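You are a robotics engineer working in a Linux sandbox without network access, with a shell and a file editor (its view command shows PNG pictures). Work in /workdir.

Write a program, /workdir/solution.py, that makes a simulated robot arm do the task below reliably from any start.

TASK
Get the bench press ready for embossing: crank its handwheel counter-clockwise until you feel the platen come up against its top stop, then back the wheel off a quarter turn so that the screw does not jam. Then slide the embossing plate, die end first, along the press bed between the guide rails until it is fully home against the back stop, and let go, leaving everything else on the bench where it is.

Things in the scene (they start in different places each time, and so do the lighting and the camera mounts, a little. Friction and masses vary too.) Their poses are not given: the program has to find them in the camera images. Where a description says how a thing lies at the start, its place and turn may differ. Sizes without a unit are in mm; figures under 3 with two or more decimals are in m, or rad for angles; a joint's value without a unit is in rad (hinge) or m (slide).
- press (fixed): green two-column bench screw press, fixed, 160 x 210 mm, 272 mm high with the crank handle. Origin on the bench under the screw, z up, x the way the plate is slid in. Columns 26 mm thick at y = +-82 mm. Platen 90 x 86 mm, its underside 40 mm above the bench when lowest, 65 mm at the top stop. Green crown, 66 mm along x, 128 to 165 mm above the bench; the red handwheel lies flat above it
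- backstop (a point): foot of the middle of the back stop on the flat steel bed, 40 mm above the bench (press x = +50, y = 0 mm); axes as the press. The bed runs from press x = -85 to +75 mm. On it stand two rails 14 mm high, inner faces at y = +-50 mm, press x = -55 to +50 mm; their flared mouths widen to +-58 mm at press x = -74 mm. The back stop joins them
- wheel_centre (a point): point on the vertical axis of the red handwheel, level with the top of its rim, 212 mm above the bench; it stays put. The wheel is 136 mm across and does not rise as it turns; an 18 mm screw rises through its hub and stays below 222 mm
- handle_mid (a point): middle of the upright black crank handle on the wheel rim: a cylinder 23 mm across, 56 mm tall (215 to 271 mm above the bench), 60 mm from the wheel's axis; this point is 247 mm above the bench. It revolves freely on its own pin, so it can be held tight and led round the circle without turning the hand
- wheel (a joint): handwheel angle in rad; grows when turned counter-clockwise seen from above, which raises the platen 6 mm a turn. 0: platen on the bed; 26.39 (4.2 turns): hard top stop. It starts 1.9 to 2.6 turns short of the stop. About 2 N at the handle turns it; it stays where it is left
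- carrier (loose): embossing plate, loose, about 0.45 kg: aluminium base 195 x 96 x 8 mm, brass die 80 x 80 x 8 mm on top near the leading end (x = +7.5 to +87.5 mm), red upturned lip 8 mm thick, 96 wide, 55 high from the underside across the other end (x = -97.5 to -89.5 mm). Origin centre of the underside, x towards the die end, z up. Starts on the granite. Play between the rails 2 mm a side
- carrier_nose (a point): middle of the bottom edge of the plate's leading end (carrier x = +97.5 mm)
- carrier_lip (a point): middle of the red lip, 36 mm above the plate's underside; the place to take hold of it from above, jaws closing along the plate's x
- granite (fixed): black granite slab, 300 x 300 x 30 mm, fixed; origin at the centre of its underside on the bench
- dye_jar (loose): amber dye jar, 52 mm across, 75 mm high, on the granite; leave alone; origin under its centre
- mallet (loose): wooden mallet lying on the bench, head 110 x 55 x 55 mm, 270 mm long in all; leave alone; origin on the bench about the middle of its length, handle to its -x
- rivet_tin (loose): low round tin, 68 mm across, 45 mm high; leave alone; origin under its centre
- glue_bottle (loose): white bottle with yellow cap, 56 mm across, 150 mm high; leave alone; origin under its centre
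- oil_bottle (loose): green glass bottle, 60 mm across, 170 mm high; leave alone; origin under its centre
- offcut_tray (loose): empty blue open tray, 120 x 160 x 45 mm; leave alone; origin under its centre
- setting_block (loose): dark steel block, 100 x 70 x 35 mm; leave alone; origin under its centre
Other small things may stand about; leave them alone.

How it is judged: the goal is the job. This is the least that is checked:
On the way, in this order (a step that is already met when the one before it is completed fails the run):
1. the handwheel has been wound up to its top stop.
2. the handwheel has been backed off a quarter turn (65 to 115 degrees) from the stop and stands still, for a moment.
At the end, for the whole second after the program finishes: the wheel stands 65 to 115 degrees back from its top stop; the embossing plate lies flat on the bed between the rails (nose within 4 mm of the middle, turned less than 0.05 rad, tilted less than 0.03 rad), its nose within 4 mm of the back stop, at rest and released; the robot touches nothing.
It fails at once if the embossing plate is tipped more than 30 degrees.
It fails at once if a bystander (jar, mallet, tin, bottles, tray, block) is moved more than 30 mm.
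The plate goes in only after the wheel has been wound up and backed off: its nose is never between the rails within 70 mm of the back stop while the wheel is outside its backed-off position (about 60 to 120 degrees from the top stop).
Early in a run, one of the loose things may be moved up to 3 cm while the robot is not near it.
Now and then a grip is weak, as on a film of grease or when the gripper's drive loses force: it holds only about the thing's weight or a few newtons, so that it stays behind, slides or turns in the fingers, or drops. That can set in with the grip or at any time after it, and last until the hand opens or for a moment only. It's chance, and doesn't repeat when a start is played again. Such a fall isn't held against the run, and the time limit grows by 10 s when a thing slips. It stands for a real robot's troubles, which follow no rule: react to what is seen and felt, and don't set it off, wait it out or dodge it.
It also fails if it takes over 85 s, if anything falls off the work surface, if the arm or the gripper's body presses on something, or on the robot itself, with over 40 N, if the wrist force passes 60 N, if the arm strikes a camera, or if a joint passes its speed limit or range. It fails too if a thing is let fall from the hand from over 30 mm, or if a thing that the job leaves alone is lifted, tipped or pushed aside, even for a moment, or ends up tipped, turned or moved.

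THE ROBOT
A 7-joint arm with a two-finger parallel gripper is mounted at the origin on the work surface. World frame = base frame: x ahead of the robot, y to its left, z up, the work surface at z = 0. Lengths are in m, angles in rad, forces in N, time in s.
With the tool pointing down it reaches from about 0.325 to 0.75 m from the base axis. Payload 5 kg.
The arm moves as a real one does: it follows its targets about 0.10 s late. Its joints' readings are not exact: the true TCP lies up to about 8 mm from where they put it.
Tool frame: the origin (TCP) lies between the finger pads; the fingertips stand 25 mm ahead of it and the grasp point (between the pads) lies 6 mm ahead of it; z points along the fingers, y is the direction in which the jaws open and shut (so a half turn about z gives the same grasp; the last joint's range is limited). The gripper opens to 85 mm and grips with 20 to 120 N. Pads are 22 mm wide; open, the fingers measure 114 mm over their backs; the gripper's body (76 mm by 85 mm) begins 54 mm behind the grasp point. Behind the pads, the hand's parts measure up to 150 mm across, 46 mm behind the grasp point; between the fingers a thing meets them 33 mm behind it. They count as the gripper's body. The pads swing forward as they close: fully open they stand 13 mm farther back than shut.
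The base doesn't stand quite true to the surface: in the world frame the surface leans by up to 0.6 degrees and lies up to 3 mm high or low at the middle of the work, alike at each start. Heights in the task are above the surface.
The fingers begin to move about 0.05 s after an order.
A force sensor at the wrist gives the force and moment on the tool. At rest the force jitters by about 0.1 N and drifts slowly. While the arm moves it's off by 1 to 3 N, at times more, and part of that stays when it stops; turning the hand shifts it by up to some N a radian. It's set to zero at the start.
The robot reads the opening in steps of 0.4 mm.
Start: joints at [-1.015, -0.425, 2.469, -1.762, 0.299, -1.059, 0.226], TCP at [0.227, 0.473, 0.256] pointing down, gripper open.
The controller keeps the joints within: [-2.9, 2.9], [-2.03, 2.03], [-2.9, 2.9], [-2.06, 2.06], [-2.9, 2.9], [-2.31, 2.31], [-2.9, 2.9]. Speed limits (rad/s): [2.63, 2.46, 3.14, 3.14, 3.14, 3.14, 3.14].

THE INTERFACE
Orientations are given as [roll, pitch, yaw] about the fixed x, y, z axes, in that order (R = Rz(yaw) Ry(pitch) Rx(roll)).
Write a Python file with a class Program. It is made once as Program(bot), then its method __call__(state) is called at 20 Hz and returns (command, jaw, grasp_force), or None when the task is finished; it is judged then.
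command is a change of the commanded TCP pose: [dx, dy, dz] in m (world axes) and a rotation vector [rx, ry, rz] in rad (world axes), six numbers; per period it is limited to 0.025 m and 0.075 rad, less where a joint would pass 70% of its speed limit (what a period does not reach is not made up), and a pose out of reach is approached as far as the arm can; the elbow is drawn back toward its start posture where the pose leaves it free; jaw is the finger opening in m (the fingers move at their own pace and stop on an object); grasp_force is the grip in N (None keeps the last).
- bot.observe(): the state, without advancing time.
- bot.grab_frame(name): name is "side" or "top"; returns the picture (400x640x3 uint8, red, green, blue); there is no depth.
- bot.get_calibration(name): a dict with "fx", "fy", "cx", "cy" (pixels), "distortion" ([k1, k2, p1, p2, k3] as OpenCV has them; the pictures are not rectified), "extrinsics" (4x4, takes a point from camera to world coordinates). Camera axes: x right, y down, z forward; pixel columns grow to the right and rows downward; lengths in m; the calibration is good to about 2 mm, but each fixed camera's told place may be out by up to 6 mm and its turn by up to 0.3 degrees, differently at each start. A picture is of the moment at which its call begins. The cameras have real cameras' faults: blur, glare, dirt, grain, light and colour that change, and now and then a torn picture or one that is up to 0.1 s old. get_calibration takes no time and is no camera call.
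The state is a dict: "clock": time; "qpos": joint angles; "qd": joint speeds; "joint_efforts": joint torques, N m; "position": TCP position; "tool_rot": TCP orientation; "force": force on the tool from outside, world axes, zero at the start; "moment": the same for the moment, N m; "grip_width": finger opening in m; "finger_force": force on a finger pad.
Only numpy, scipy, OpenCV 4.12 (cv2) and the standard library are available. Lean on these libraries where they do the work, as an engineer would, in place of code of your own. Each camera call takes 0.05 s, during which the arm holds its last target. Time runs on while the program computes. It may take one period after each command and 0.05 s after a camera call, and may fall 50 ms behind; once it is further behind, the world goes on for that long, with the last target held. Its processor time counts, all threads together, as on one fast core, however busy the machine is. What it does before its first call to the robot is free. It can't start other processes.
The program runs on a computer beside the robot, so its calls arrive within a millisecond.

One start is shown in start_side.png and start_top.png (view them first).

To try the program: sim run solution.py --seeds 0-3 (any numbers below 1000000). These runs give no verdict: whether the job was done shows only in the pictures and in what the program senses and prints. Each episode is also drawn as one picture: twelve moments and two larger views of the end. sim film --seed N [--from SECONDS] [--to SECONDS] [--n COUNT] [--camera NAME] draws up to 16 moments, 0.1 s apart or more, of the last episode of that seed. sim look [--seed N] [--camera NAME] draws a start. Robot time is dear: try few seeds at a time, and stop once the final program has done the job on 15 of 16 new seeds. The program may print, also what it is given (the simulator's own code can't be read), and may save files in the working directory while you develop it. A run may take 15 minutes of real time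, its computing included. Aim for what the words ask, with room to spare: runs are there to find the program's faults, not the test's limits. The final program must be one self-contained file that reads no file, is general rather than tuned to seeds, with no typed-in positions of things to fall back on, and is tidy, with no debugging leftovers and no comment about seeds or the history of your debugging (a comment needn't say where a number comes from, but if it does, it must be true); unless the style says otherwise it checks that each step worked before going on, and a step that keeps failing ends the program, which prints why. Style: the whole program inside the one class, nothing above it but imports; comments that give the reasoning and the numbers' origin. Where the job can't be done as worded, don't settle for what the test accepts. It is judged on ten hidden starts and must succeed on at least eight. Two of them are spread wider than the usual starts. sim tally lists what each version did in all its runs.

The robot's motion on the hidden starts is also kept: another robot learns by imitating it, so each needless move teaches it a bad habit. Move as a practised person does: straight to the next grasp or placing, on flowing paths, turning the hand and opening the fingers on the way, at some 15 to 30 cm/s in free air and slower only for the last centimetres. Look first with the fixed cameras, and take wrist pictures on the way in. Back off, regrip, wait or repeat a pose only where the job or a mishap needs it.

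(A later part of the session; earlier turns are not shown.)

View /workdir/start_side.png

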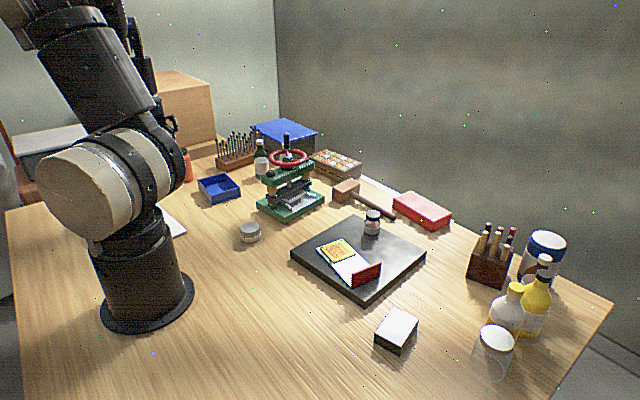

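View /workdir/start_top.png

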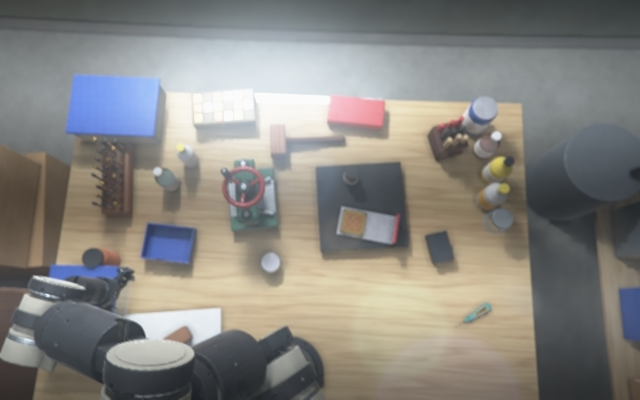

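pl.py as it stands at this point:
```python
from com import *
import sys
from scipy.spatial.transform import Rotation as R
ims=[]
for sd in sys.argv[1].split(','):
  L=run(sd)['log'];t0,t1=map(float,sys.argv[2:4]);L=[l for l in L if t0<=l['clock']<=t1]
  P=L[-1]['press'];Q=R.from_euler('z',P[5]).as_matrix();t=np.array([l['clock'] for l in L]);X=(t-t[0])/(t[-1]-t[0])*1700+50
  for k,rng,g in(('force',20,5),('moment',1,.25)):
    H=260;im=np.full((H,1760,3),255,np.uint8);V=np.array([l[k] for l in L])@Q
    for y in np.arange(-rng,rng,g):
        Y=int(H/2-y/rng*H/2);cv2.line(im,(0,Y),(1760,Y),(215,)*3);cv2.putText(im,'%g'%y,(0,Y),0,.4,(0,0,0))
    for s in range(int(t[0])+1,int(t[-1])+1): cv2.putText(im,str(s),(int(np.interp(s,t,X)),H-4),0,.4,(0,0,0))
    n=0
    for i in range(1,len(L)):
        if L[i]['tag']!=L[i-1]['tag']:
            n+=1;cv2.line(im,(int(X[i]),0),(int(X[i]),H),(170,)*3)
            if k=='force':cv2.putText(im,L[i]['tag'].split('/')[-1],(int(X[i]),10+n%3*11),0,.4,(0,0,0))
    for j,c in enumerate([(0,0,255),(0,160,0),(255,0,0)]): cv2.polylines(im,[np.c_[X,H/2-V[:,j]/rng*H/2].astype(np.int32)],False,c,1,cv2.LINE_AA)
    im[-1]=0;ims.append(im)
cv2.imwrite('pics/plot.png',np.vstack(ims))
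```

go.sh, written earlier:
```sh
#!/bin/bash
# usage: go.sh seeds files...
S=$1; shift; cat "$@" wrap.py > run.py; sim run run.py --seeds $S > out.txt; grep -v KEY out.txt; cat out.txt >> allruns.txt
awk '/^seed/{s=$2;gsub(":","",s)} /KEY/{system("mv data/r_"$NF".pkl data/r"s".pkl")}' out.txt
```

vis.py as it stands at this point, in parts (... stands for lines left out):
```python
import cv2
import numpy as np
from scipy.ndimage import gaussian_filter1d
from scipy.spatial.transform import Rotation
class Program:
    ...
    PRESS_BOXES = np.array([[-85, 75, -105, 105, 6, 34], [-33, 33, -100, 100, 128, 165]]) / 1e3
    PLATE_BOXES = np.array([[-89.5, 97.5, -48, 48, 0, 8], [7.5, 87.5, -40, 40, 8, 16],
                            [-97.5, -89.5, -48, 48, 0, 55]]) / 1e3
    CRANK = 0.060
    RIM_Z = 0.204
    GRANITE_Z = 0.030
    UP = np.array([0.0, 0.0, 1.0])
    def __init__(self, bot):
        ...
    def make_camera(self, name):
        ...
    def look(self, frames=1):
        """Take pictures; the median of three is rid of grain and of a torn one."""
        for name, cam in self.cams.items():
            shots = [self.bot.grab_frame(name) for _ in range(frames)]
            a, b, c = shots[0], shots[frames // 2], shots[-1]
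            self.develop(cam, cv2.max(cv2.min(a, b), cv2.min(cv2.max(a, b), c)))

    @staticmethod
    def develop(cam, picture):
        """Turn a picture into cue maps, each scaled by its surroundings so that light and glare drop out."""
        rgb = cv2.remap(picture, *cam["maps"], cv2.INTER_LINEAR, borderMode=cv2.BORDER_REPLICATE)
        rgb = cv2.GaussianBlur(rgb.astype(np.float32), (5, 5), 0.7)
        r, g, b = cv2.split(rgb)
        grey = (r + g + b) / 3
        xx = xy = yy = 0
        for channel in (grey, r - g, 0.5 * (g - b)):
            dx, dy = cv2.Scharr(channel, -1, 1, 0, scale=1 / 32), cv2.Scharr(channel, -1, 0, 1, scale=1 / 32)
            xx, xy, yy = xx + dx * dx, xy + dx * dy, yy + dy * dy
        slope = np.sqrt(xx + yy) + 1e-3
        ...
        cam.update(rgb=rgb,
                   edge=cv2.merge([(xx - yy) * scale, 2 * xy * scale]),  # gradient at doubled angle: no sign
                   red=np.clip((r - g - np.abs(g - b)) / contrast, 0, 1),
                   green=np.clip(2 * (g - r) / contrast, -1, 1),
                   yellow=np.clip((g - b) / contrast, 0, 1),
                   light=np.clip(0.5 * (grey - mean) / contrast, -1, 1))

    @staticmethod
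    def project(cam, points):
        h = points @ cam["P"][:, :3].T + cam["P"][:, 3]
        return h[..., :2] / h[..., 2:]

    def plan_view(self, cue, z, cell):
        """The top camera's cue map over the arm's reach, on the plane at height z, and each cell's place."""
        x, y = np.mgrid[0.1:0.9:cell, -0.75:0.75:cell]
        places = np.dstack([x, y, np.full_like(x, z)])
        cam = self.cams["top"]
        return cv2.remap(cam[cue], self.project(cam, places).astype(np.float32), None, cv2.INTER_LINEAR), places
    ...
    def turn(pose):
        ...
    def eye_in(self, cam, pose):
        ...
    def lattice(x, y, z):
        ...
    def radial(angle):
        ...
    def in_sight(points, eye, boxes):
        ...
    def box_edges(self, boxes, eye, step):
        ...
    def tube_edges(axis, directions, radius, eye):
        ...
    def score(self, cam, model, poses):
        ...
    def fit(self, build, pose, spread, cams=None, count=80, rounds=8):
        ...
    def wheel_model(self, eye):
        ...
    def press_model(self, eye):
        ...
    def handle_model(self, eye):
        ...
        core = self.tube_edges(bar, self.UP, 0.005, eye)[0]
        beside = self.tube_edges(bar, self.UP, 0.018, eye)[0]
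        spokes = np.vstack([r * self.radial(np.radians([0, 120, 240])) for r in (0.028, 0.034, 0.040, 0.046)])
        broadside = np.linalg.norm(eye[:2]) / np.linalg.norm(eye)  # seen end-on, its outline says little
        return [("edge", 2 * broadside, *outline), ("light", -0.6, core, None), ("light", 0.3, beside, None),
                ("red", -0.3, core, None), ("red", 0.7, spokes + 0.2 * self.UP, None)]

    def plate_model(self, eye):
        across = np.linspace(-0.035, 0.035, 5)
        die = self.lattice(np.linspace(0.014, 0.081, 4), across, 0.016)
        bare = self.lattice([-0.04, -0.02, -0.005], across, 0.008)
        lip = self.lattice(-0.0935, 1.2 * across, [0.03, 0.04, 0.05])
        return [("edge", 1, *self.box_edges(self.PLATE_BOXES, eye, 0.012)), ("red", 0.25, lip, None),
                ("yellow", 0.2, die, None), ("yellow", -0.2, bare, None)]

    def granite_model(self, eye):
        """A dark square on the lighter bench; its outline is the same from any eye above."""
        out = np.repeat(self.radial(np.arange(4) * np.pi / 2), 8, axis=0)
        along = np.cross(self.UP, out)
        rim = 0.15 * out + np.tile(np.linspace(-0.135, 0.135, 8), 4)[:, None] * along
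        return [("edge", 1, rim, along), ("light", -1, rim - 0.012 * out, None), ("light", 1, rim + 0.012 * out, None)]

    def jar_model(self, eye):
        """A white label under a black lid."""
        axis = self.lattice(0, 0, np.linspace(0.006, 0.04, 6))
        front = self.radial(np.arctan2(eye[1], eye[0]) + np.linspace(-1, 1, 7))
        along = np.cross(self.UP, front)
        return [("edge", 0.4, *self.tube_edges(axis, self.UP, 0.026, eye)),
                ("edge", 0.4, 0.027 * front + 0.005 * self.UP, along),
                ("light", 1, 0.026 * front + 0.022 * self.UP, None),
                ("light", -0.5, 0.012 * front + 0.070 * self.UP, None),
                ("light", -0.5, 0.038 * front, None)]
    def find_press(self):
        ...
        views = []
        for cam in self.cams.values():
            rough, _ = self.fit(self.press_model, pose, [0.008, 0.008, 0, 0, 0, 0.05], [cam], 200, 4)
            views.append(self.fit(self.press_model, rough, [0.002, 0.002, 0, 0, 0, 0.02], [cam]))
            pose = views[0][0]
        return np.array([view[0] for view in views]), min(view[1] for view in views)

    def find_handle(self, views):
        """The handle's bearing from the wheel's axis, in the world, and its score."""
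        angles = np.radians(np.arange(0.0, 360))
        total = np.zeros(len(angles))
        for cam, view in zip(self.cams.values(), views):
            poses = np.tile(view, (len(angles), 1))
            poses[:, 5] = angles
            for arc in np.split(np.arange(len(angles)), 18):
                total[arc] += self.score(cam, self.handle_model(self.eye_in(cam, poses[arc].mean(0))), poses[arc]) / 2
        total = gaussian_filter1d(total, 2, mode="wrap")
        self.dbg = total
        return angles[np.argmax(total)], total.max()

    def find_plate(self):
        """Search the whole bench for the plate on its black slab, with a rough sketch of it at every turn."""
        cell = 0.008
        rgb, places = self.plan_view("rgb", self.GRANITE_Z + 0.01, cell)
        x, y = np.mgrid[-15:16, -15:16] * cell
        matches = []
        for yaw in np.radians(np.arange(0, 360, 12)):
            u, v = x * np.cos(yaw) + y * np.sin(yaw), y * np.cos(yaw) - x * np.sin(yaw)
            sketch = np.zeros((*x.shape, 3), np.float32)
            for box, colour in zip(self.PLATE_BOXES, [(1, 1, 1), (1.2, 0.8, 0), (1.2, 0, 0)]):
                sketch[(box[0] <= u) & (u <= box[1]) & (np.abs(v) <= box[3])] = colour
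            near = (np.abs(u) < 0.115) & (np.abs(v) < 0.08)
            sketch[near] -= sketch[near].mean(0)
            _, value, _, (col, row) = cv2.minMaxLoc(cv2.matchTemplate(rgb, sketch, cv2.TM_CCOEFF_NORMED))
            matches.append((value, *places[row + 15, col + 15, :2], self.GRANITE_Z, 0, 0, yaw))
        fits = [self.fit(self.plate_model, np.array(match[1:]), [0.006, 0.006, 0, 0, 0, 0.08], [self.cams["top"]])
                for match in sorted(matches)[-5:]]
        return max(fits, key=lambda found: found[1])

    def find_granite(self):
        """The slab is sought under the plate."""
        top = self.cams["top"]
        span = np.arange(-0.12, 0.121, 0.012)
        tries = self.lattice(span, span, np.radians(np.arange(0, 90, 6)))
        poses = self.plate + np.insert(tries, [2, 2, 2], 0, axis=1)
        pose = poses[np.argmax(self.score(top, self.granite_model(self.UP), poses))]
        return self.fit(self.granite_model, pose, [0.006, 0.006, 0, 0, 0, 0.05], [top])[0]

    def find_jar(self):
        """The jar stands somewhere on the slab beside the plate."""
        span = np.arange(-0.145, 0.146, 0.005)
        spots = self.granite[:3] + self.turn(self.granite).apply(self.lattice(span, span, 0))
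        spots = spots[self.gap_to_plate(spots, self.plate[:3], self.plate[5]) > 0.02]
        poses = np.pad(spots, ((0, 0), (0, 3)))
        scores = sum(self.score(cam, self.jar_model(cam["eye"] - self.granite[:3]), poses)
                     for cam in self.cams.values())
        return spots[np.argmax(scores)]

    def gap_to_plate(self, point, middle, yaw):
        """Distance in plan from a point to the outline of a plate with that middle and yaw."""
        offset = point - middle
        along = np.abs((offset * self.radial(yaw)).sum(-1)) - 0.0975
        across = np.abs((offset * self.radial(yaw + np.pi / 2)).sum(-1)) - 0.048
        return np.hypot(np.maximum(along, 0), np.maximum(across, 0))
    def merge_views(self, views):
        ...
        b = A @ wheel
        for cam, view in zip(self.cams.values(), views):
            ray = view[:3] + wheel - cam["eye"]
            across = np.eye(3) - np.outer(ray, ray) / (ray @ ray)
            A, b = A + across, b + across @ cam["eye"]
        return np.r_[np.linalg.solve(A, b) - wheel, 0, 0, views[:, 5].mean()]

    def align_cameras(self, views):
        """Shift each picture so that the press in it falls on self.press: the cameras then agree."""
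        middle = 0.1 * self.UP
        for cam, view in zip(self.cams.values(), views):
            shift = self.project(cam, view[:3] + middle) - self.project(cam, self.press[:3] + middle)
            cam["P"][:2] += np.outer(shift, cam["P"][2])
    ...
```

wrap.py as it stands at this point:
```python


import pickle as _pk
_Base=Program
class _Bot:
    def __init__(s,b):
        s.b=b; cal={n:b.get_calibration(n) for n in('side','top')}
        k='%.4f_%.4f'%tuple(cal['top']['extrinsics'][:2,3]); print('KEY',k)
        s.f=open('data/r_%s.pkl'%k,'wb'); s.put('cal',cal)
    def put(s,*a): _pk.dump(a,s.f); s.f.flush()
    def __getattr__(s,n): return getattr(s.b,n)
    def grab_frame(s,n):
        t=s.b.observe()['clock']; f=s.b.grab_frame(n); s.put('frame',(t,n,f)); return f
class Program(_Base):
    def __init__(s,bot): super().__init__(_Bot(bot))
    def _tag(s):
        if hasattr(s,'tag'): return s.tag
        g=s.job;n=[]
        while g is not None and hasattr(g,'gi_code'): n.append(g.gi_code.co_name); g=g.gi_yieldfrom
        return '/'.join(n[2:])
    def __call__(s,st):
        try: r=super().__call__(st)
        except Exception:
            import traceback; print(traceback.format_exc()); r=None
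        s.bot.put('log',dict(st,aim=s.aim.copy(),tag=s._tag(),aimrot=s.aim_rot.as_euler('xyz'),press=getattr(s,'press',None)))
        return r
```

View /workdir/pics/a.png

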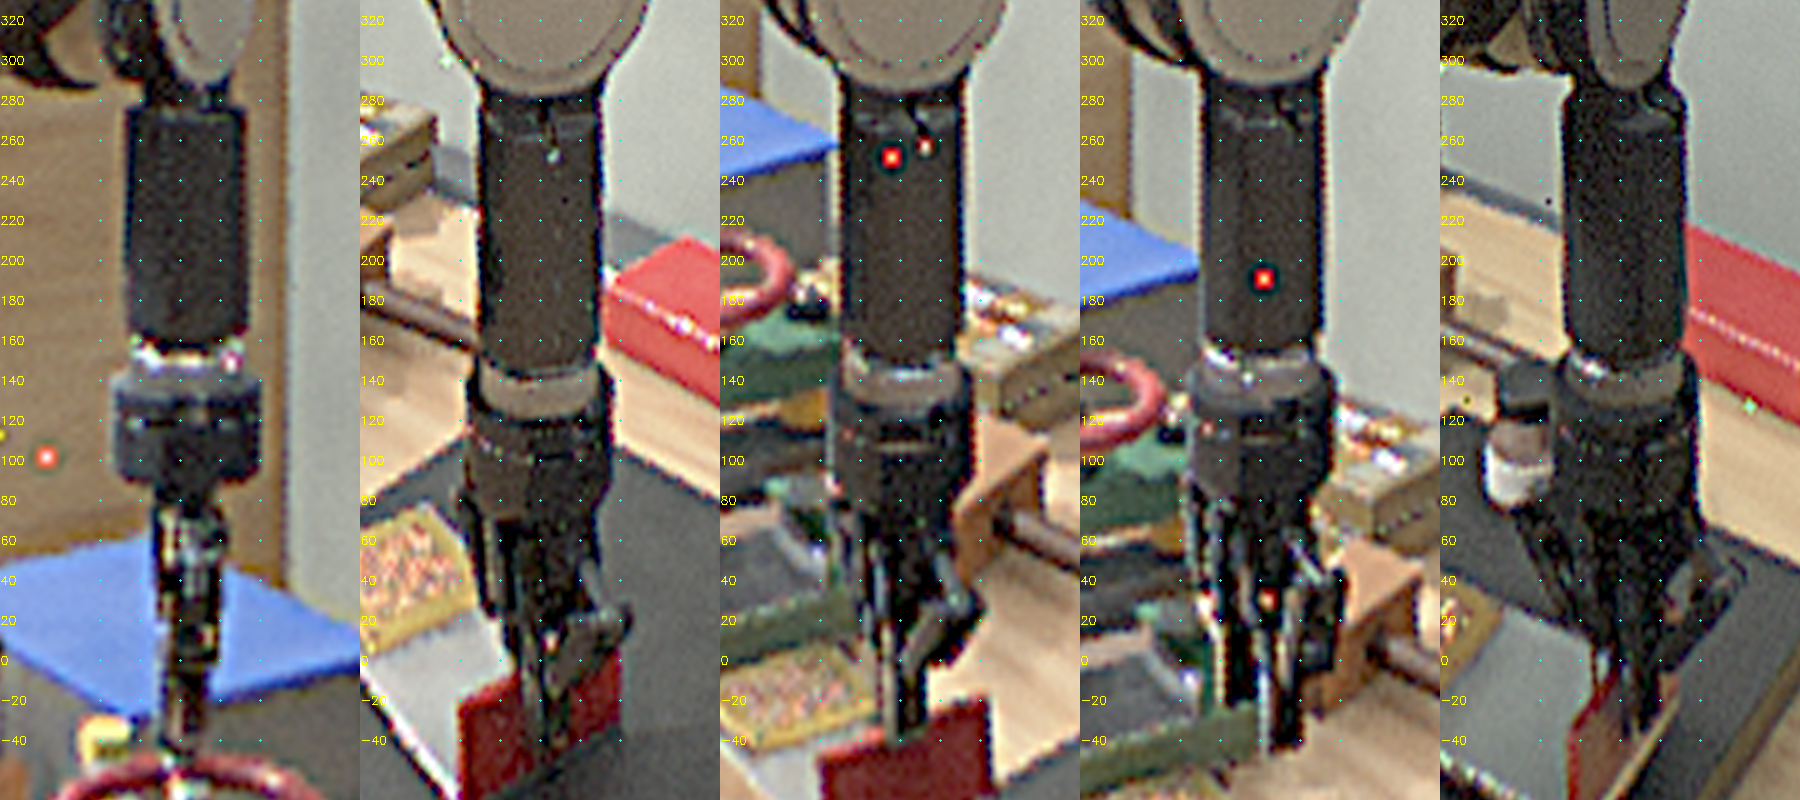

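```bash
cd /workdir; cat > head.py <<'E'
import cv2
import numpy as np
from scipy.interpolate import BSpline
from scipy.ndimage import gaussian_filter1d
from scipy.spatial.transform import Rotation


class Program:
    """Wind the press up to its stop, back it off a quarter turn, and slide the embossing plate home.

    Things are found by fitting their outlines to both cameras. Cameras and arm may each be out by
    several mm, so the wheel's axis, as felt while cranking, ties the cameras to the arm, and the
    last millimetres are done by feel. The job is a generator that yields one command a period.
    """

    DT = 0.05
    UP = np.array([0.0, 0.0, 1.0])
    TRIES = 6

    # Sizes are the task's. Boxes are (x0, x1, y0, y1, z0, z1) in the thing's own frame.
    # The press's foot and crown; the foot's heights and the crown's length were fitted to pictures.
    PRESS_BOXES = np.array([[-85, 75, -105, 105, 6, 34], [-33, 33, -100, 100, 128, 165]]) / 1e3
    # The plate's base, die and lip. Its origin here is where the TCP holds it: in the lip, 45 mm up,
    # which leaves the fingertips 12 mm above the base.
    HOLD = 0.045
    PLATE_BOXES = np.array([[4, 191, -48, 48, -45, -37], [101, 181, -40, 40, -37, -29],
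                            [-4, 4, -48, 48, -45, 10]]) / 1e3
    MIDDLE, NOSE = 0.0935, 0.191  # ahead of the lip
    GRANITE_Z, BED_Z, RIM_Z = 0.030, 0.040, 0.204
    CRANK = 0.060
    HANDLE_Z = 0.257  # TCP: fingertips 10 mm above the screw, palm 13 mm above the handle
    STOP = 26.39  # wheel angle; the pictures show that the handle is on the press's +x at angle 0
    ENTRY = -0.074 - NOSE  # press x of the lip with the nose over the bed, at the mouth of the rails
    HOME = 0.050 - NOSE  # and with the nose at the back stop

    # A light grip lets the pads slide along the rigid handle before the wrist is overloaded.
    # The plate hangs from one end (0.4 N m) and needs a firm one.
    HANDLE_GRIP, PLATE_GRIP = 25, 90

    def __init__(self, bot):
        self.bot = bot
        self.rng = np.random.default_rng(0)
        self.cams = {name: self.make_camera(name) for name in ("top", "side")}
        self.sense(bot.observe())
        self.aim, self.aim_rot = self.pos, Rotation.from_euler("xyz", self.state["tool_rot"])
        self.jaw, self.squeeze = 0.07, self.HANDLE_GRIP
        self.tare()
        self.job = self.run()

    def __call__(self, state):
        self.sense(state)
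        try:
            return next(self.job, None)
        except RuntimeError as why:
            print("Stopped:", why)
            return None

    # ------------------------------------------------------------------ the job

    def run(self):
        self.survey()
        yield from self.set_wheel()
        yield from self.load_plate()
        print("Done: the wheel is backed off and the plate is home.")

    def survey(self):
        """Find everything before moving. True fits score about 1.4 (plate), 1.0 (press), 0.9 up (handle)."""
        for _ in range(self.TRIES):
            self.look()
            self.plate, plate_score = self.find_plate()
            views, press_score = self.find_press()
            self.align_cameras(views, self.merge_views(views))
            self.angle, handle_score = self.find_handle(0, 2 * np.pi)
            print("survey", plate_score, press_score, handle_score)  #DBG
            if plate_score > 0.9 and press_score > 0.6 and handle_score > 0.5:
                break
            self.cams = {name: self.make_camera(name) for name in self.cams}
        else:
            raise RuntimeError("the plate, the press or its handle cannot be made out in the pictures")
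        self.granite = self.find_granite()
        # Angles are the handle's bearing in the world, counted on through whole turns.
        # The stop is 1.9 to 2.6 turns ahead, so its bearing tells where to expect it.
        halfway = self.angle + 2.25 * 2 * np.pi
        self.stop = halfway + self.wrap(self.press[5] + self.STOP - halfway)

    # ------------------------------------------------------------------ the wheel

    def set_wheel(self):
        wound = False
        for _ in range(self.TRIES):
            if (yield from self.take_handle()):
                wound = wound or (yield from self.wind_up())
                if wound and (yield from self.back_off()):
                    self.jaw = 0.055
                    yield self.step()
                    return
            print("The handle slipped or stuck: taking hold again.")
            yield from self.release(0.07)
            yield from self.reach([self.aim + 0.09 * self.UP], self.aim_rot)
            self.look()
            self.angle, score = self.find_handle(self.angle - 2, self.angle + 0.5)
            print("refound", self.angle, score)  #DBG
            if score < 0.3:
                raise RuntimeError("the handle cannot be found again")
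        raise RuntimeError("the wheel could not be wound up and backed off")

    def take_handle(self):
        """Come down over the handle, jaws along the side camera's line of sight, and grip it.

        Closing finds the handle along the jaws. Across them the pads are only 22 mm wide, and that
        is the direction in which this camera then sees, on the way down, where the hand really is.
        """
        goal = self.press[:3] + self.CRANK * self.radial(self.angle) + self.HANDLE_Z * self.UP
        sight = self.bearing(goal - self.cams["side"]["eye"])
        rot = self.hand([0, 0, 0, 0, 0, sight])
        self.jaw = 0.07
        yield from self.reach(self.arch(goal + 0.025 * self.UP, goal[2] + 0.085), rot, end_speed=0.09)
        goal -= self.hand_error(sight)
        yield from self.reach([goal + 0.008 * self.UP, goal], rot)
        yield from self.grip(0.023, self.HANDLE_GRIP)
        self.axis = self.aim - self.CRANK * self.radial(self.angle)
        self.radius, self.slope = self.CRANK, np.zeros(3)
        print("axis0", (self.axis - self.press[:3]) * 1e3)  #DBG
        return self.has_handle()

    def has_handle(self):
        return 0.019 < self.state["grip_width"] < 0.027

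    def lead(self, angle):
        """One period of leading the handle round. The circle's centre, radius and lean yield to the load.

        The held handle is as stiff as about 8 N/mm sideways and 50 N/mm upright; with the arm's
        lag a gain of 0.03 mm/N a period oscillates, so a third of that is used.
        """
        out = self.radial(self.bearing(self.pos - self.axis))
        chord = self.CRANK * (self.radial(angle) - self.radial(self.angle))
        outward, upward = self.force @ out, self.force[2]
        self.slope += 0.025 * upward * chord
        self.radius += 0.8e-5 * outward
        self.axis = self.axis + 1.2e-5 * outward * out + (1e-5 * upward + self.slope @ chord) * self.UP
        self.angle = angle
        return self.step(self.axis + self.radius * self.radial(angle))

    def wind_up(self):
        """Crank until the stop is felt, creeping over the last 6 degrees before where it is expected."""
        rate, track = 0, []
        limit = self.stop + 2 * np.pi + 0.5
        while self.has_handle():
            if self.angle > limit:
                raise RuntimeError("the wheel turns on and on without meeting its stop")
            ahead = (self.stop - self.angle + 0.5) % (2 * np.pi) - 0.5
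            reached = self.angle + self.wrap(self.bearing(self.pos - self.axis) - self.angle)
            drag = -self.force @ self.radial(reached + np.pi / 2)
            # Turning takes 2 to 4 N at a creep, with jolts of some 10 N at full speed.
            at_stop = drag > 9 and rate < 0.6 and ahead < 0.25
            if at_stop or drag > 22:
                print("stop", np.degrees(reached - self.stop), drag)  #DBG
                if ahead > 0.35:
                    yield self.lead(reached)
                    return False
                self.stop = self.angle = reached
                self.tie_cameras_to_arm(np.array(track))
                return True
            track.append(self.pos[:2])
            rate = min(rate + 4 * self.DT, 2.3, np.sqrt(0.25 ** 2 + 2 * 2.5 * max(ahead - 0.1, 0)))
            yield self.lead(self.angle + rate * self.DT)
        return False

    def tie_cameras_to_arm(self, track):
        """The middle of the circle that the hand has run is the press's place in the arm's own measure."""
        if len(track) > 60:  # a whole turn or so
            centre = np.linalg.lstsq(np.c_[2 * track, np.ones(len(track))], (track ** 2).sum(1))[0][:2]
            print("felt", (centre - self.press[:2]) * 1e3)  #DBG
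            self.align_cameras([self.press] * 2, np.r_[centre, self.press[2:]])

    def back_off(self):
        start, end = self.angle, self.stop - np.pi / 2
        for share in self.ease(np.arange(1, 25) / 22):  # the last two periods let the arm catch up
            yield self.lead(start + share * (end - start))
            if not self.has_handle():
                return False
        return abs(self.wrap(self.bearing(self.pos - self.axis) - end)) < np.radians(10)

    def wheel_seen_astray(self):
        """A weak grip could have left the wheel behind. If the arm hides the handle, feel is trusted."""
        wanted = self.stop - np.pi / 2
        self.angle, score = self.find_handle(self.stop + 0.2 - 2 * np.pi, self.stop + 0.2)
        print("wheel seen", np.degrees(self.wrap(self.press[5] + self.STOP - self.angle)), score)  #DBG
        return score > 0.9 and abs(self.angle - wanted) > np.radians(17)

    # ------------------------------------------------------------------ the plate

    def load_plate(self):
        self.locate_plate()
        for _ in range(self.TRIES):
            yield from self.reach_lip()
            # The wheel is in clear view now; a second, steadier look must confirm bad news.
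            self.look(frames=1)
            if self.wheel_seen_astray():
                self.look()
                if self.wheel_seen_astray():
                    print("The wheel is not a quarter turn back: setting it again.")
                    yield from self.set_wheel()
                    self.locate_plate()
                    continue
            yield from self.grip(0.008, self.PLATE_GRIP)
            if self.has_plate() and (yield from self.bring_to_bed()) and (yield from self.slide_home()):
                yield from self.release(0.03)
                yield from self.reach([self.aim + 0.04 * self.UP,
                                       self.aim + 0.07 * self.UP - 0.015 * self.radial(self.press[5])], self.aim_rot)
                if self.seen_home():
                    return
                print("The plate is not lying home: taking hold again.")
            else:
                print("The plate slipped or stuck: taking hold again.")
                yield from self.recover_plate()
        raise RuntimeError("the plate could not be brought home")

    def locate_plate(self):
        """With the hand over the wheel both cameras see the plate and the jar, which may have moved."""
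        for _ in range(self.TRIES):
            self.look()
            pose, score = self.fit(self.plate_model, self.plate, [0.005, 0.005, 0.003, 0, 0, 0.02], count=150)
            if score < 1.15:
                pose, score = max((self.fit_askew(start) for start in (self.plate, self.find_plate()[0])),
                                  key=lambda found: found[1])
            print("plate", pose, (pose - self.plate)[:3] * 1e3, score)  #DBG
            if score > 0.85:
                self.plate = pose
                self.jar = self.find_jar()
                return
        raise RuntimeError("the plate cannot be found again")

    def reach_lip(self):
        goal, rot = self.plate[:3], self.hand(self.plate)
        if np.linalg.norm(goal - self.aim) < 0.1:
            yield from self.reach([goal], rot, speed=0.08)
        else:
            # Clear the handle (271 mm) and keep the height until past the wheel.
            over = np.r_[self.aim[:2], max(self.aim[2], self.HANDLE_Z + 0.065)]
            lip_up = self.turn(self.plate).apply(self.UP)
            past = np.r_[goal[:2] + 0.2 * (over - goal)[:2], over[2]]
            yield from self.reach([over, over + 0.15 * (past - over), past,
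                                   goal + 0.1 * lip_up, goal + 0.04 * lip_up, goal], rot)
        self.jaw = 0.026
        yield self.step()

    def has_plate(self):
        return 0.0045 < self.state["grip_width"] < 0.012

    def grip_is_firm(self):
        return self.has_plate() and self.state["finger_force"] > 0.75 * self.squeeze

    def overhang(self):
        """The plate's nose-down moment on the hand: 0.4 N m in the air, less once the nose rests on something."""
        return self.moment @ self.aim_rot.apply([-1, 0, 0])

    def on_bed(self, x, above=0.0):
        """The TCP that holds the plate on the bed's centre line, with the lip at press x."""
        return self.press[:3] + x * self.radial(self.press[5]) + (self.BED_Z + self.HOLD + above) * self.UP

    def in_press(self, point):
        return self.turn(self.press).inv().apply(point - self.press[:3])

    def bring_to_bed(self):
        """Carry the plate to the press and rest its nose on the bed. False if it slips or meets something."""
        start, level = self.aim, self.hand(self.press)
        x = self.in_press(start)[0]
        if x > self.ENTRY + 0.025:  # already between the rails: only the tail needs raising
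            return (yield from self.travel([np.r_[start[:2], self.on_bed(x)[2]]], level, speed=0.04))

        def slipped():
            return not self.grip_is_firm() or (self.pos[2] > start[2] + 0.012 and self.overhang() < 0.15)

        if x > self.ENTRY - 0.04 or np.abs(self.plate[3:5]).max() > 0.05:
            # From where a slip left it: level it first, well clear of the press's foot.
            clear = start - max(x - self.ENTRY + 0.04, 0) * self.radial(self.press[5])
            clear[2] = max(self.on_bed(x, 0.028)[2], start[2] + 0.01)
            if not (yield from self.travel([clear], level, speed=0.08, abort=slipped)):
                return False
        if not (yield from self.travel(self.route(), level, speed=0.2, end_speed=0.02, abort=slipped)):
            return False
        # The bed's height is known to some 6 mm, so it is felt for, at 16 mm/s.
        hanging, bed = self.overhang(), self.on_bed(self.ENTRY)[2]
        while self.aim[2] > bed - 0.015:
            yield self.step(self.aim - 0.0008 * self.UP)
            if not self.grip_is_firm():  # the nose has dropped on to the bed, and the plate can still be pushed
                yield from self.travel([self.on_bed(self.ENTRY + 0.005, 0.002)], level, speed=0.05)
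                return self.has_plate()
            if self.overhang() < hanging - 0.13:
                print("touch", (self.pos[2] - bed) * 1e3, hanging)  #DBG
                yield self.step(np.r_[self.aim[:2], self.pos[2]])
                return True
        return False

    def route(self):
        """The shortest curve to the press that passes 25 mm clear of the jar, or else one over it.

        The plate's underside rides 68 mm up: above tin (45) and mallet (55), yet low enough that
        it tips only 20 degrees if it turns in the fingers.
        """
        end, forward = self.on_bed(self.ENTRY, 0.011), self.radial(self.press[5])
        across = np.cross(self.UP, forward)

        def corners(height, share, swerve):
            first, last = np.r_[self.aim[:2], height], np.r_[(end - 0.01 * forward)[:2], height]
            via = first + share * (last - first) + swerve * across
            return [first, first + 0.25 * (via - first), via, last + 0.4 * (via - last), last, end]

        for swerve in sorted(np.arange(-7, 8) * 0.02, key=abs):
            for share in (0.5, 0.3, 0.7):
                route = corners(self.on_bed(0, 0.028)[2], share, swerve)
                points, _, turned = self.curve(route)
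                yaw = self.plate[5] + turned * self.wrap(self.press[5] - self.plate[5])
                gap = self.gap_to_plate(self.jar, points, yaw) - 0.026
                if gap.min() > min(0.025, 0.9 * gap[0], 0.9 * gap[-1]):
                    print("route", swerve, gap.min())  #DBG
                    return route
        return corners(self.GRANITE_Z + 0.075 + 0.015 + self.HOLD, 0.5, 0)

    def slide_home(self):
        """Push the plate along the bed, giving way to rails and bed, until the back stop is felt."""
        forward = self.radial(self.press[5])
        across = np.cross(self.UP, forward)
        speed = 0
        while self.has_plate():
            left = self.HOME - self.in_press(self.pos)[0]
            if -self.force @ forward > (7 if left < 0.008 else 14) or left < -0.012:
                print("home", self.in_press(self.pos) * 1e3, left * 1e3, np.degrees((self.aim_rot * self.hand(self.press).inv()).as_rotvec()[2]))  #DBG
                yield self.step(self.aim + (self.pos - self.aim) @ forward * forward)
                if abs(left) < 0.008:
                    return True
                yield from self.travel([self.aim - (self.HOME - left - self.ENTRY) * forward], self.aim_rot, speed=0.06)
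                return False
            # Gently through the flared mouth (the first 22 of 124 mm) and over the last 8 mm.
            speed = min(speed + 0.015, 0.035 if left > 0.102 else 0.08, 0.01 + 2.2 * max(left - 0.008, 0))
            # A rail's push on the nose shows far more cleanly in the moment than in the force.
            # What is left of the moment about the middle of the engaged length means a skewed plate.
            sideways = np.clip(1e-3 * self.beyond(self.moment[2], 0.05), -6e-4, 6e-4)
            skew = self.moment[2] - (self.NOSE - max(0.105 - left, 0) / 2) * (self.force @ across)
            swing = np.clip(2e-3 * self.beyond(skew, 0.4), -1e-3, 1e-3)
            # Between the whole weight (-4.5 N) and none is normal, give or take the sensor's error.
            rise = np.clip(2e-5 * self.beyond(self.force[2] + 2.5, 4), -3e-4, 3e-4)
            yield self.step(self.aim + speed * self.DT * forward + sideways * across + rise * self.UP,
                            Rotation.from_rotvec(swing * self.UP) * self.aim_rot)
        return False

    def seen_home(self):
        """Check that the plate stayed where it was felt to be; one camera can tell to about 3 mm."""
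        self.look(("side",))
        home = np.r_[self.on_bed(self.HOME), self.press[3:]]
        self.plate, score = self.fit(self.tail_model, home, [0.004, 0.004, 0, 0, 0, 0], [self.cams["side"]])
        print("seen", (self.in_press(self.plate[:3]) - [self.HOME, 0, 0]) * 1e3, score)  #DBG
        return score > 0.4 and self.in_press(self.plate[:3])[0] > self.HOME - 0.007

    def recover_plate(self):
        """Put the plate down where it is, let go, and see how it lies."""
        yield from self.halt()
        if self.has_plate():
            # With the least grip the lip slides in the pads rather than ramming what is under it.
            self.squeeze = 20
            over_slab = np.abs(self.turn(self.granite).inv().apply(self.pos - self.granite[:3])[:2]).max() < 0.15
            floor = self.GRANITE_Z if over_slab else 0
            yield from self.travel([np.r_[self.aim[:2], min(self.aim[2], floor + self.HOLD + 0.002)]],
                                   self.aim_rot, speed=0.05)
        between_fingers = self.has_plate()
        yield from self.release(0.045)
        self.plate = np.r_[self.pos, (self.aim_rot * self.hand(np.zeros(6)).inv()).as_euler("xyz")]
        if between_fingers:  # then its place is known, and the side camera can tell its height and tilt
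            self.look(("side",))
            pose, score = self.fit_askew(self.plate, 0.0005, [self.cams["side"]])
            print("askew", self.plate, pose, score)  #DBG
            if score > 0.95:
                self.plate = pose
                return
        # The arm hides the plate from the top camera until the hand is back over the wheel.
        height = self.HANDLE_Z + 0.085
        yield from self.reach([self.aim + self.aim_rot.apply([0, 0, -0.06]), np.r_[self.aim[:2], height - 0.08],
                               np.r_[self.aim[:2], height], np.r_[self.on_bed(0.05)[:2], height]], self.hand(self.press))
        self.locate_plate()

    # ------------------------------------------------------------------ moving and feeling

    def sense(self, state):
        self.state, self.pos = state, np.array(state["position"])

    def tare(self):
        """The wrist sensor drifts with every move, so it is zeroed anew just before each grip."""
        self.zero = self.state

    @property
    def force(self):
        return np.subtract(self.state["force"], self.zero["force"])

    @property
    def moment(self):
        return np.subtract(self.state["moment"], self.zero["moment"])

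    def hand(self, pose):
        """The hand pointing down on a thing at that pose, jaws closing along the thing's x."""
        return self.turn(pose) * Rotation.from_euler("xyz", [np.pi, 0, -np.pi / 2])

    def step(self, point=None, rot=None):
        """The command that moves the target to the given pose (by default it stays)."""
        point = self.aim if point is None else point
        rot = self.aim_rot if rot is None else rot
        command = np.r_[point - self.aim, (rot * self.aim_rot.inv()).as_rotvec()]
        self.aim, self.aim_rot, self.speed = point, rot, np.linalg.norm(command[:3]) / self.DT
        return command, self.jaw, self.squeeze

    def halt(self):
        for _ in range(3):
            yield self.step()

    def arch(self, goal, height):
        """Corners that rise to a height, cross over and come straight down on the goal."""
        first, last = np.r_[self.aim[:2], height], np.r_[goal[:2], height]
        return [first, first + 0.3 * (last - first), first + 0.8 * (last - first), last, (last + goal) / 2, goal]

    def curve(self, corners):
        """A smooth path from the target that rounds the corners: points, lengths run, share of the turn made."""
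        control = np.array([self.aim, *corners])
        degree = min(2, len(corners))
        knots = np.pad(np.linspace(0, 1, len(control) - degree + 1), degree, mode="edge")
        points = BSpline(knots, control, degree)(np.linspace(0, 1, 150))
        run = np.r_[0, np.cumsum(np.linalg.norm(np.diff(points, axis=0), axis=1) + 1e-8)]
        return points, run, self.ease(run / (0.85 * run[-1]))

    def travel(self, corners, rot, speed=0.3, end_speed=0.0, abort=lambda: False):
        """Follow a curve, turning the hand on the way. False if aborted or if something is touched."""
        points, run, turned = self.curve(corners)
        start_rot, start_force = self.aim_rot, self.force
        turn = (rot * start_rot.inv()).as_rotvec()
        # Speed within 1 rad/s of turning, 0.8 m/s2 in bends, 0.7 speeding up and 0.35 slowing down.
        bend = np.linalg.norm(np.gradient(np.gradient(points, run, axis=0), run, axis=0), axis=1)
        cap = np.minimum(min(speed, 0.55 * run[-1] / (np.linalg.norm(turn) + 1e-6)) ** 2, 0.8 / (bend + 1e-6) + 4e-4)
        cap[0], cap[-1] = min(cap[0], self.speed ** 2), end_speed ** 2
        ahead = run[None] - run[:, None]
        pace = np.sqrt((cap + 2 * np.where(ahead > 0, 0.35, -0.7) * ahead).min(1))
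        times = np.r_[0, np.cumsum(2 * np.diff(run) / (pace[1:] + pace[:-1]))]
        for t in np.linspace(0, times[-1], int(times[-1] / self.DT) + 2)[1:]:
            *point, share = (np.interp(t, times, column) for column in (*points.T, turned))
            yield self.step(np.array(point), Rotation.from_rotvec(share * turn) * start_rot)
            if min(np.linalg.norm(self.force - start_force), np.linalg.norm(self.force)) > 14:
                yield self.step(self.pos)
                return False
            if abort():
                return False
        return True

    def reach(self, corners, rot, **pace):
        """Travel with an empty hand, which should meet nothing."""
        if not (yield from self.travel(corners, rot, **pace)):
            yield from self.travel([self.aim + 0.02 * self.UP], self.aim_rot)
            raise RuntimeError("the hand met something in its way")

    def grip(self, thickness, squeeze):
        """Close on a thing, letting the hand drift towards it when one finger arrives first."""
        self.tare()
        self.squeeze, jaws, settled = 20, self.aim_rot.apply([0, 1, 0]), 0
        self.jaw = min(self.jaw, thickness + 0.018)
        for _ in range(60):
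            push, width = self.force @ jaws, self.state["grip_width"]
            if width < thickness + 0.0015:
                self.jaw, self.squeeze, settled = 0.0, squeeze, settled + 1
                if settled > 4:
                    return
            elif abs(push) < 5 and width < self.jaw + 0.006:
                self.jaw = max(self.jaw - 0.003, 0)
            yield self.step(self.aim + np.clip(3e-5 * self.beyond(push, 1), -1e-3, 1e-3) * jaws
                            + 6e-6 * self.force[2] * self.UP)

    def release(self, opening):
        self.jaw = opening
        for _ in range(20):
            yield self.step()
            if self.state["grip_width"] > opening - 0.01:
                return
        raise RuntimeError("the fingers do not open")

    @staticmethod
    def wrap(angle):
        return (angle + np.pi) % (2 * np.pi) - np.pi

    @staticmethod
    def ease(share):
        share = np.minimum(share, 1)
        return share * share * (3 - 2 * share)

    @staticmethod
    def beyond(value, band):
        return value - np.clip(value, -band, band)

E
python3 - <<'E'
h=open('head.py').read().replace("        self.jaw, self.squeeze = 0.07, self.HANDLE_GRIP\n","        self.jaw, self.squeeze, self.speed = 0.07, self.HANDLE_GRIP, 0.0\n")
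s=open('vis.py').read(); s=s[s.index("    #VISION\n")+12:s.index("    #END")]
def rep(name,new):
    global s
    a=s.index("    def "+name+"("); b=s.find("\n\n    def ",a); c=s.find("\n\n    @",a); d=s.find("\n\n    # ---",a)
    b=min([x for x in(b,c,d) if x>0] or [len(s)-1]); s=s[:a]+new.rstrip('\n')+s[b:]
rep('look','''    def look(self, names=("top", "side"), frames=3):
        """Take pictures; the median of three is rid of some grain and of a torn one."""
        for name in names:
            shots = [self.bot.grab_frame(name) for _ in range(frames)]
            a, b, c = shots[0], shots[frames // 2], shots[-1]
            self.develop(self.cams[name], cv2.max(cv2.min(a, b), cv2.min(cv2.max(a, b), c)))
''')
rep('plate_model','''    def plate_model(self, eye):
        across = np.linspace(-0.035, 0.035, 5)
        die = self.lattice(np.linspace(0.108, 0.174, 4), across, self.PLATE_BOXES[1, 5])
        bare = self.lattice([0.055, 0.075, 0.09], across, self.PLATE_BOXES[0, 5])
        lip = self.lattice(0, 1.2 * across, [-0.015, -0.005, 0.005])
        return [("edge", 1, *self.box_edges(self.PLATE_BOXES, eye, 0.012)), ("red", 0.25, lip, None),
                ("yellow", 0.2, die, None), ("yellow", -0.2, bare, None)]

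    def tail_model(self, eye):
        """The part of the plate that stays outside the press."""
        (_, _, points, directions), lip = self.plate_model(eye)[:2]
        outside = points[:, 0] < 0.06
        return [("edge", 1, points[outside], directions[outside]), lip]

    def hand_model(self, eye):
        """The round gripper body and wrist above the TCP, as measured in the side camera's pictures."""
        parts = [(0.038, 0.095, 0.135), (0.031, 0.17, 0.22)]
        return [("edge", 0.5, *self.tube_edges(self.lattice(0, 0, np.linspace(low, high, 12)), self.UP, radius, eye))
                for radius, low, high in parts]
''')
rep('find_handle','''    def find_handle(self, low, high):
        """The handle's bearing between the two given, and its score."""
        angles = np.arange(low, high, np.radians(1))
        poses = np.c_[np.tile(self.press[:5], (len(angles), 1)), angles]
        # The outlines depend on the line of sight, so the model is made anew for each short arc.
        scores = np.concatenate([np.mean([self.score(cam, self.handle_model(self.eye_in(cam, arc.mean(0))), arc)
                                          for cam in self.cams.values()], 0) for arc in np.array_split(poses, 18)])
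        scores = gaussian_filter1d(scores, 2)
        return angles[np.argmax(scores)], scores.max()

    def hand_error(self, sight):
        """How far the side camera sees the hand to one side of where the joints put it."""
        place = self.bot.observe()["position"]
        self.look(("side",), frames=1)
        cam = self.cams["side"]
        shifts = np.outer(np.arange(-0.016, 0.016, 0.0005), self.radial(sight + np.pi / 2))
        scores = self.score(cam, self.hand_model(cam["eye"] - place), np.pad(place + shifts, ((0, 0), (0, 3))))
        scores = gaussian_filter1d(scores, 2)
        print("hand", shifts[np.argmax(scores)] * 1e3, scores.max())  #DBG
        return shifts[np.argmax(scores)] if scores.max() > 0.4 else np.zeros(3)
''')
s=s.replace("u, v = x * np.cos(yaw) + y * np.sin(yaw), y","u, v = x * np.cos(yaw) + y * np.sin(yaw) + self.MIDDLE, y").replace("(np.abs(u) < 0.115)","(np.abs(u - self.MIDDLE) < 0.115)")
s=s.replace("            matches.append((value, *places[row + 15, col + 15, :2], self.GRANITE_Z, 0, 0, yaw))","            lip = places[row + 15, col + 15] - self.MIDDLE * self.radial(yaw)\n            matches.append((value, *lip[:2], self.GRANITE_Z + self.HOLD, 0, 0, yaw))")
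s=s.replace("[0.006, 0.006, 0, 0, 0, 0.08], [self.cams[\"top\"]])\n                for match in sorted(matches)[-5:]]","[0.008, 0.008, 0, 0, 0, 0.08], [self.cams[\"top\"]], 120)\n                for match in sorted(matches)[-5:]]")
s=s.replace("    def find_granite",'''    def fit_askew(self, start, stray=0.015, cams=None):
        """Fit a plate that may lie on the bench, on the slab, or leaning from the slab or the bed."""
        lies = [(0, 0), (0, -0.25), (0.03, 0), (0.03, -0.08), (0.035, 0.18), (0.05, 0.27)]  # tail's height, pitch
        fits = [self.fit(self.plate_model, np.r_[start[:2], z + self.HOLD, 0, pitch, start[5]],
                         [stray, stray, 0.005, 0.02, 0.04, 0.02 + 4 * stray], cams, 200, 6) for z, pitch in lies]
        pose, _ = max(fits, key=lambda found: found[1])
        return self.fit(self.plate_model, pose, [stray / 8, stray / 8, 0.002, 0.02, 0.02, 0.015], cams, 200)

    def find_granite''')
s=s.replace("poses = self.plate + np.insert(tries, [2, 2, 2], 0, axis=1)","middle = self.plate[:3] + self.MIDDLE * self.radial(self.plate[5]) - self.HOLD * self.UP\n        poses = np.r_[middle, 0, 0, 0] + np.insert(tries, [2, 2, 2], 0, axis=1)")
rep('gap_to_plate','''    def gap_to_plate(self, point, lip, yaw):
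        """Distance in plan from a point to the outline of a plate with that lip and yaw."""
        along = np.abs(((point - lip) * self.radial(yaw)).sum(-1) - self.MIDDLE) - 0.0975
        across = np.abs(((point - lip) * self.radial(yaw + np.pi / 2)).sum(-1)) - 0.048
        return np.hypot(np.maximum(along, 0), np.maximum(across, 0))
''')
rep('align_cameras','''    def align_cameras(self, views, press):
        """Adopt a pose for the press, and shift each camera's picture from its own view to agree with it."""
        self.press, wheel = press, self.RIM_Z * self.UP
        for cam, view in zip(self.cams.values(), views):
            shift = self.project(cam, view[:3] + wheel) - self.project(cam, press[:3] + wheel)
            cam["P"][:2] += np.outer(shift, cam["P"][2])
''')
s=s.replace('''    @staticmethod
    def in_sight''','''    @staticmethod
    def bearing(vector):
        return np.arctan2(vector[1], vector[0])

    @staticmethod
    def in_sight''')
open('dev.py','w').write(h+s)
E
sed -i 's/^import pickle as _pk/&\nnp.set_printoptions(precision=3,suppress=True,linewidth=200)\n_pr=print\ndef print(*a): _pr(*[round(float(x),3) if isinstance(x,(float,np.floating)) else x for x in a])/' wrap.py
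./go.sh 0-1 dev.py; python3 pl.py 0,1 0 60
```

View /workdir/pics/plot.png

```text
seed 0: ran (32.24 s, 0.24 s of it while the program computed)
  peaks (forces smoothed over 0.04 s; joint_speed as a share of its limit): {'wrist_N': 55.18, 'joint_speed': 0.29}
  printed:
    survey 1.459 0.991 1.817
    hand [ 4.548 -3.092 -0.   ] 0.981
    axis0 [ -4.638   2.96  257.194]
    stop 1.154 9.93
    felt [-4.068  3.173]
    plate [ 0.515 -0.325  0.07   0.     0.     1.308] [-6.141  2.611 -4.758] 1.341
    wheel seen 90.387 1.746
    route 0.0 0.115
    touch -0.88 0.389
    home [-138.65     0.074   84.41 ] -2.35 -0.0
    seen [-6.082  1.443 85.   ] 1.12
    Done: the wheel is backed off and the plate is home.
seed 1: stopped at 31.34 s: the force at the wrist passed 60 N (31.34 s, 0.12 s of it while the program computed)
  peaks (forces smoothed over 0.04 s; joint_speed as a share of its limit): {'wrist_N': 62.56, 'joint_speed': 0.69}
  printed:
    survey 1.378 0.982 1.379
    hand [ 0.408 -0.289 -0.   ] 1.284
    axis0 [ -0.373   0.338 257.232]
    stop 1.457 12.901
    felt [-1.433 -1.23 ]
    plate [ 0.505 -0.387  0.066  0.     0.     1.66 ] [ 5.956 -8.312 -9.161] 1.243
    wheel seen 90.084 1.156
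    route 0.04 0.028
    touch 6.175 0.347
    home [-139.968    1.721   98.563] -1.032 0.0
seed 0 drawn, picture: /workdir/pics/film_18_0.png
seed 1 drawn, picture: /workdir/pics/film_18_1.png
2 run
```

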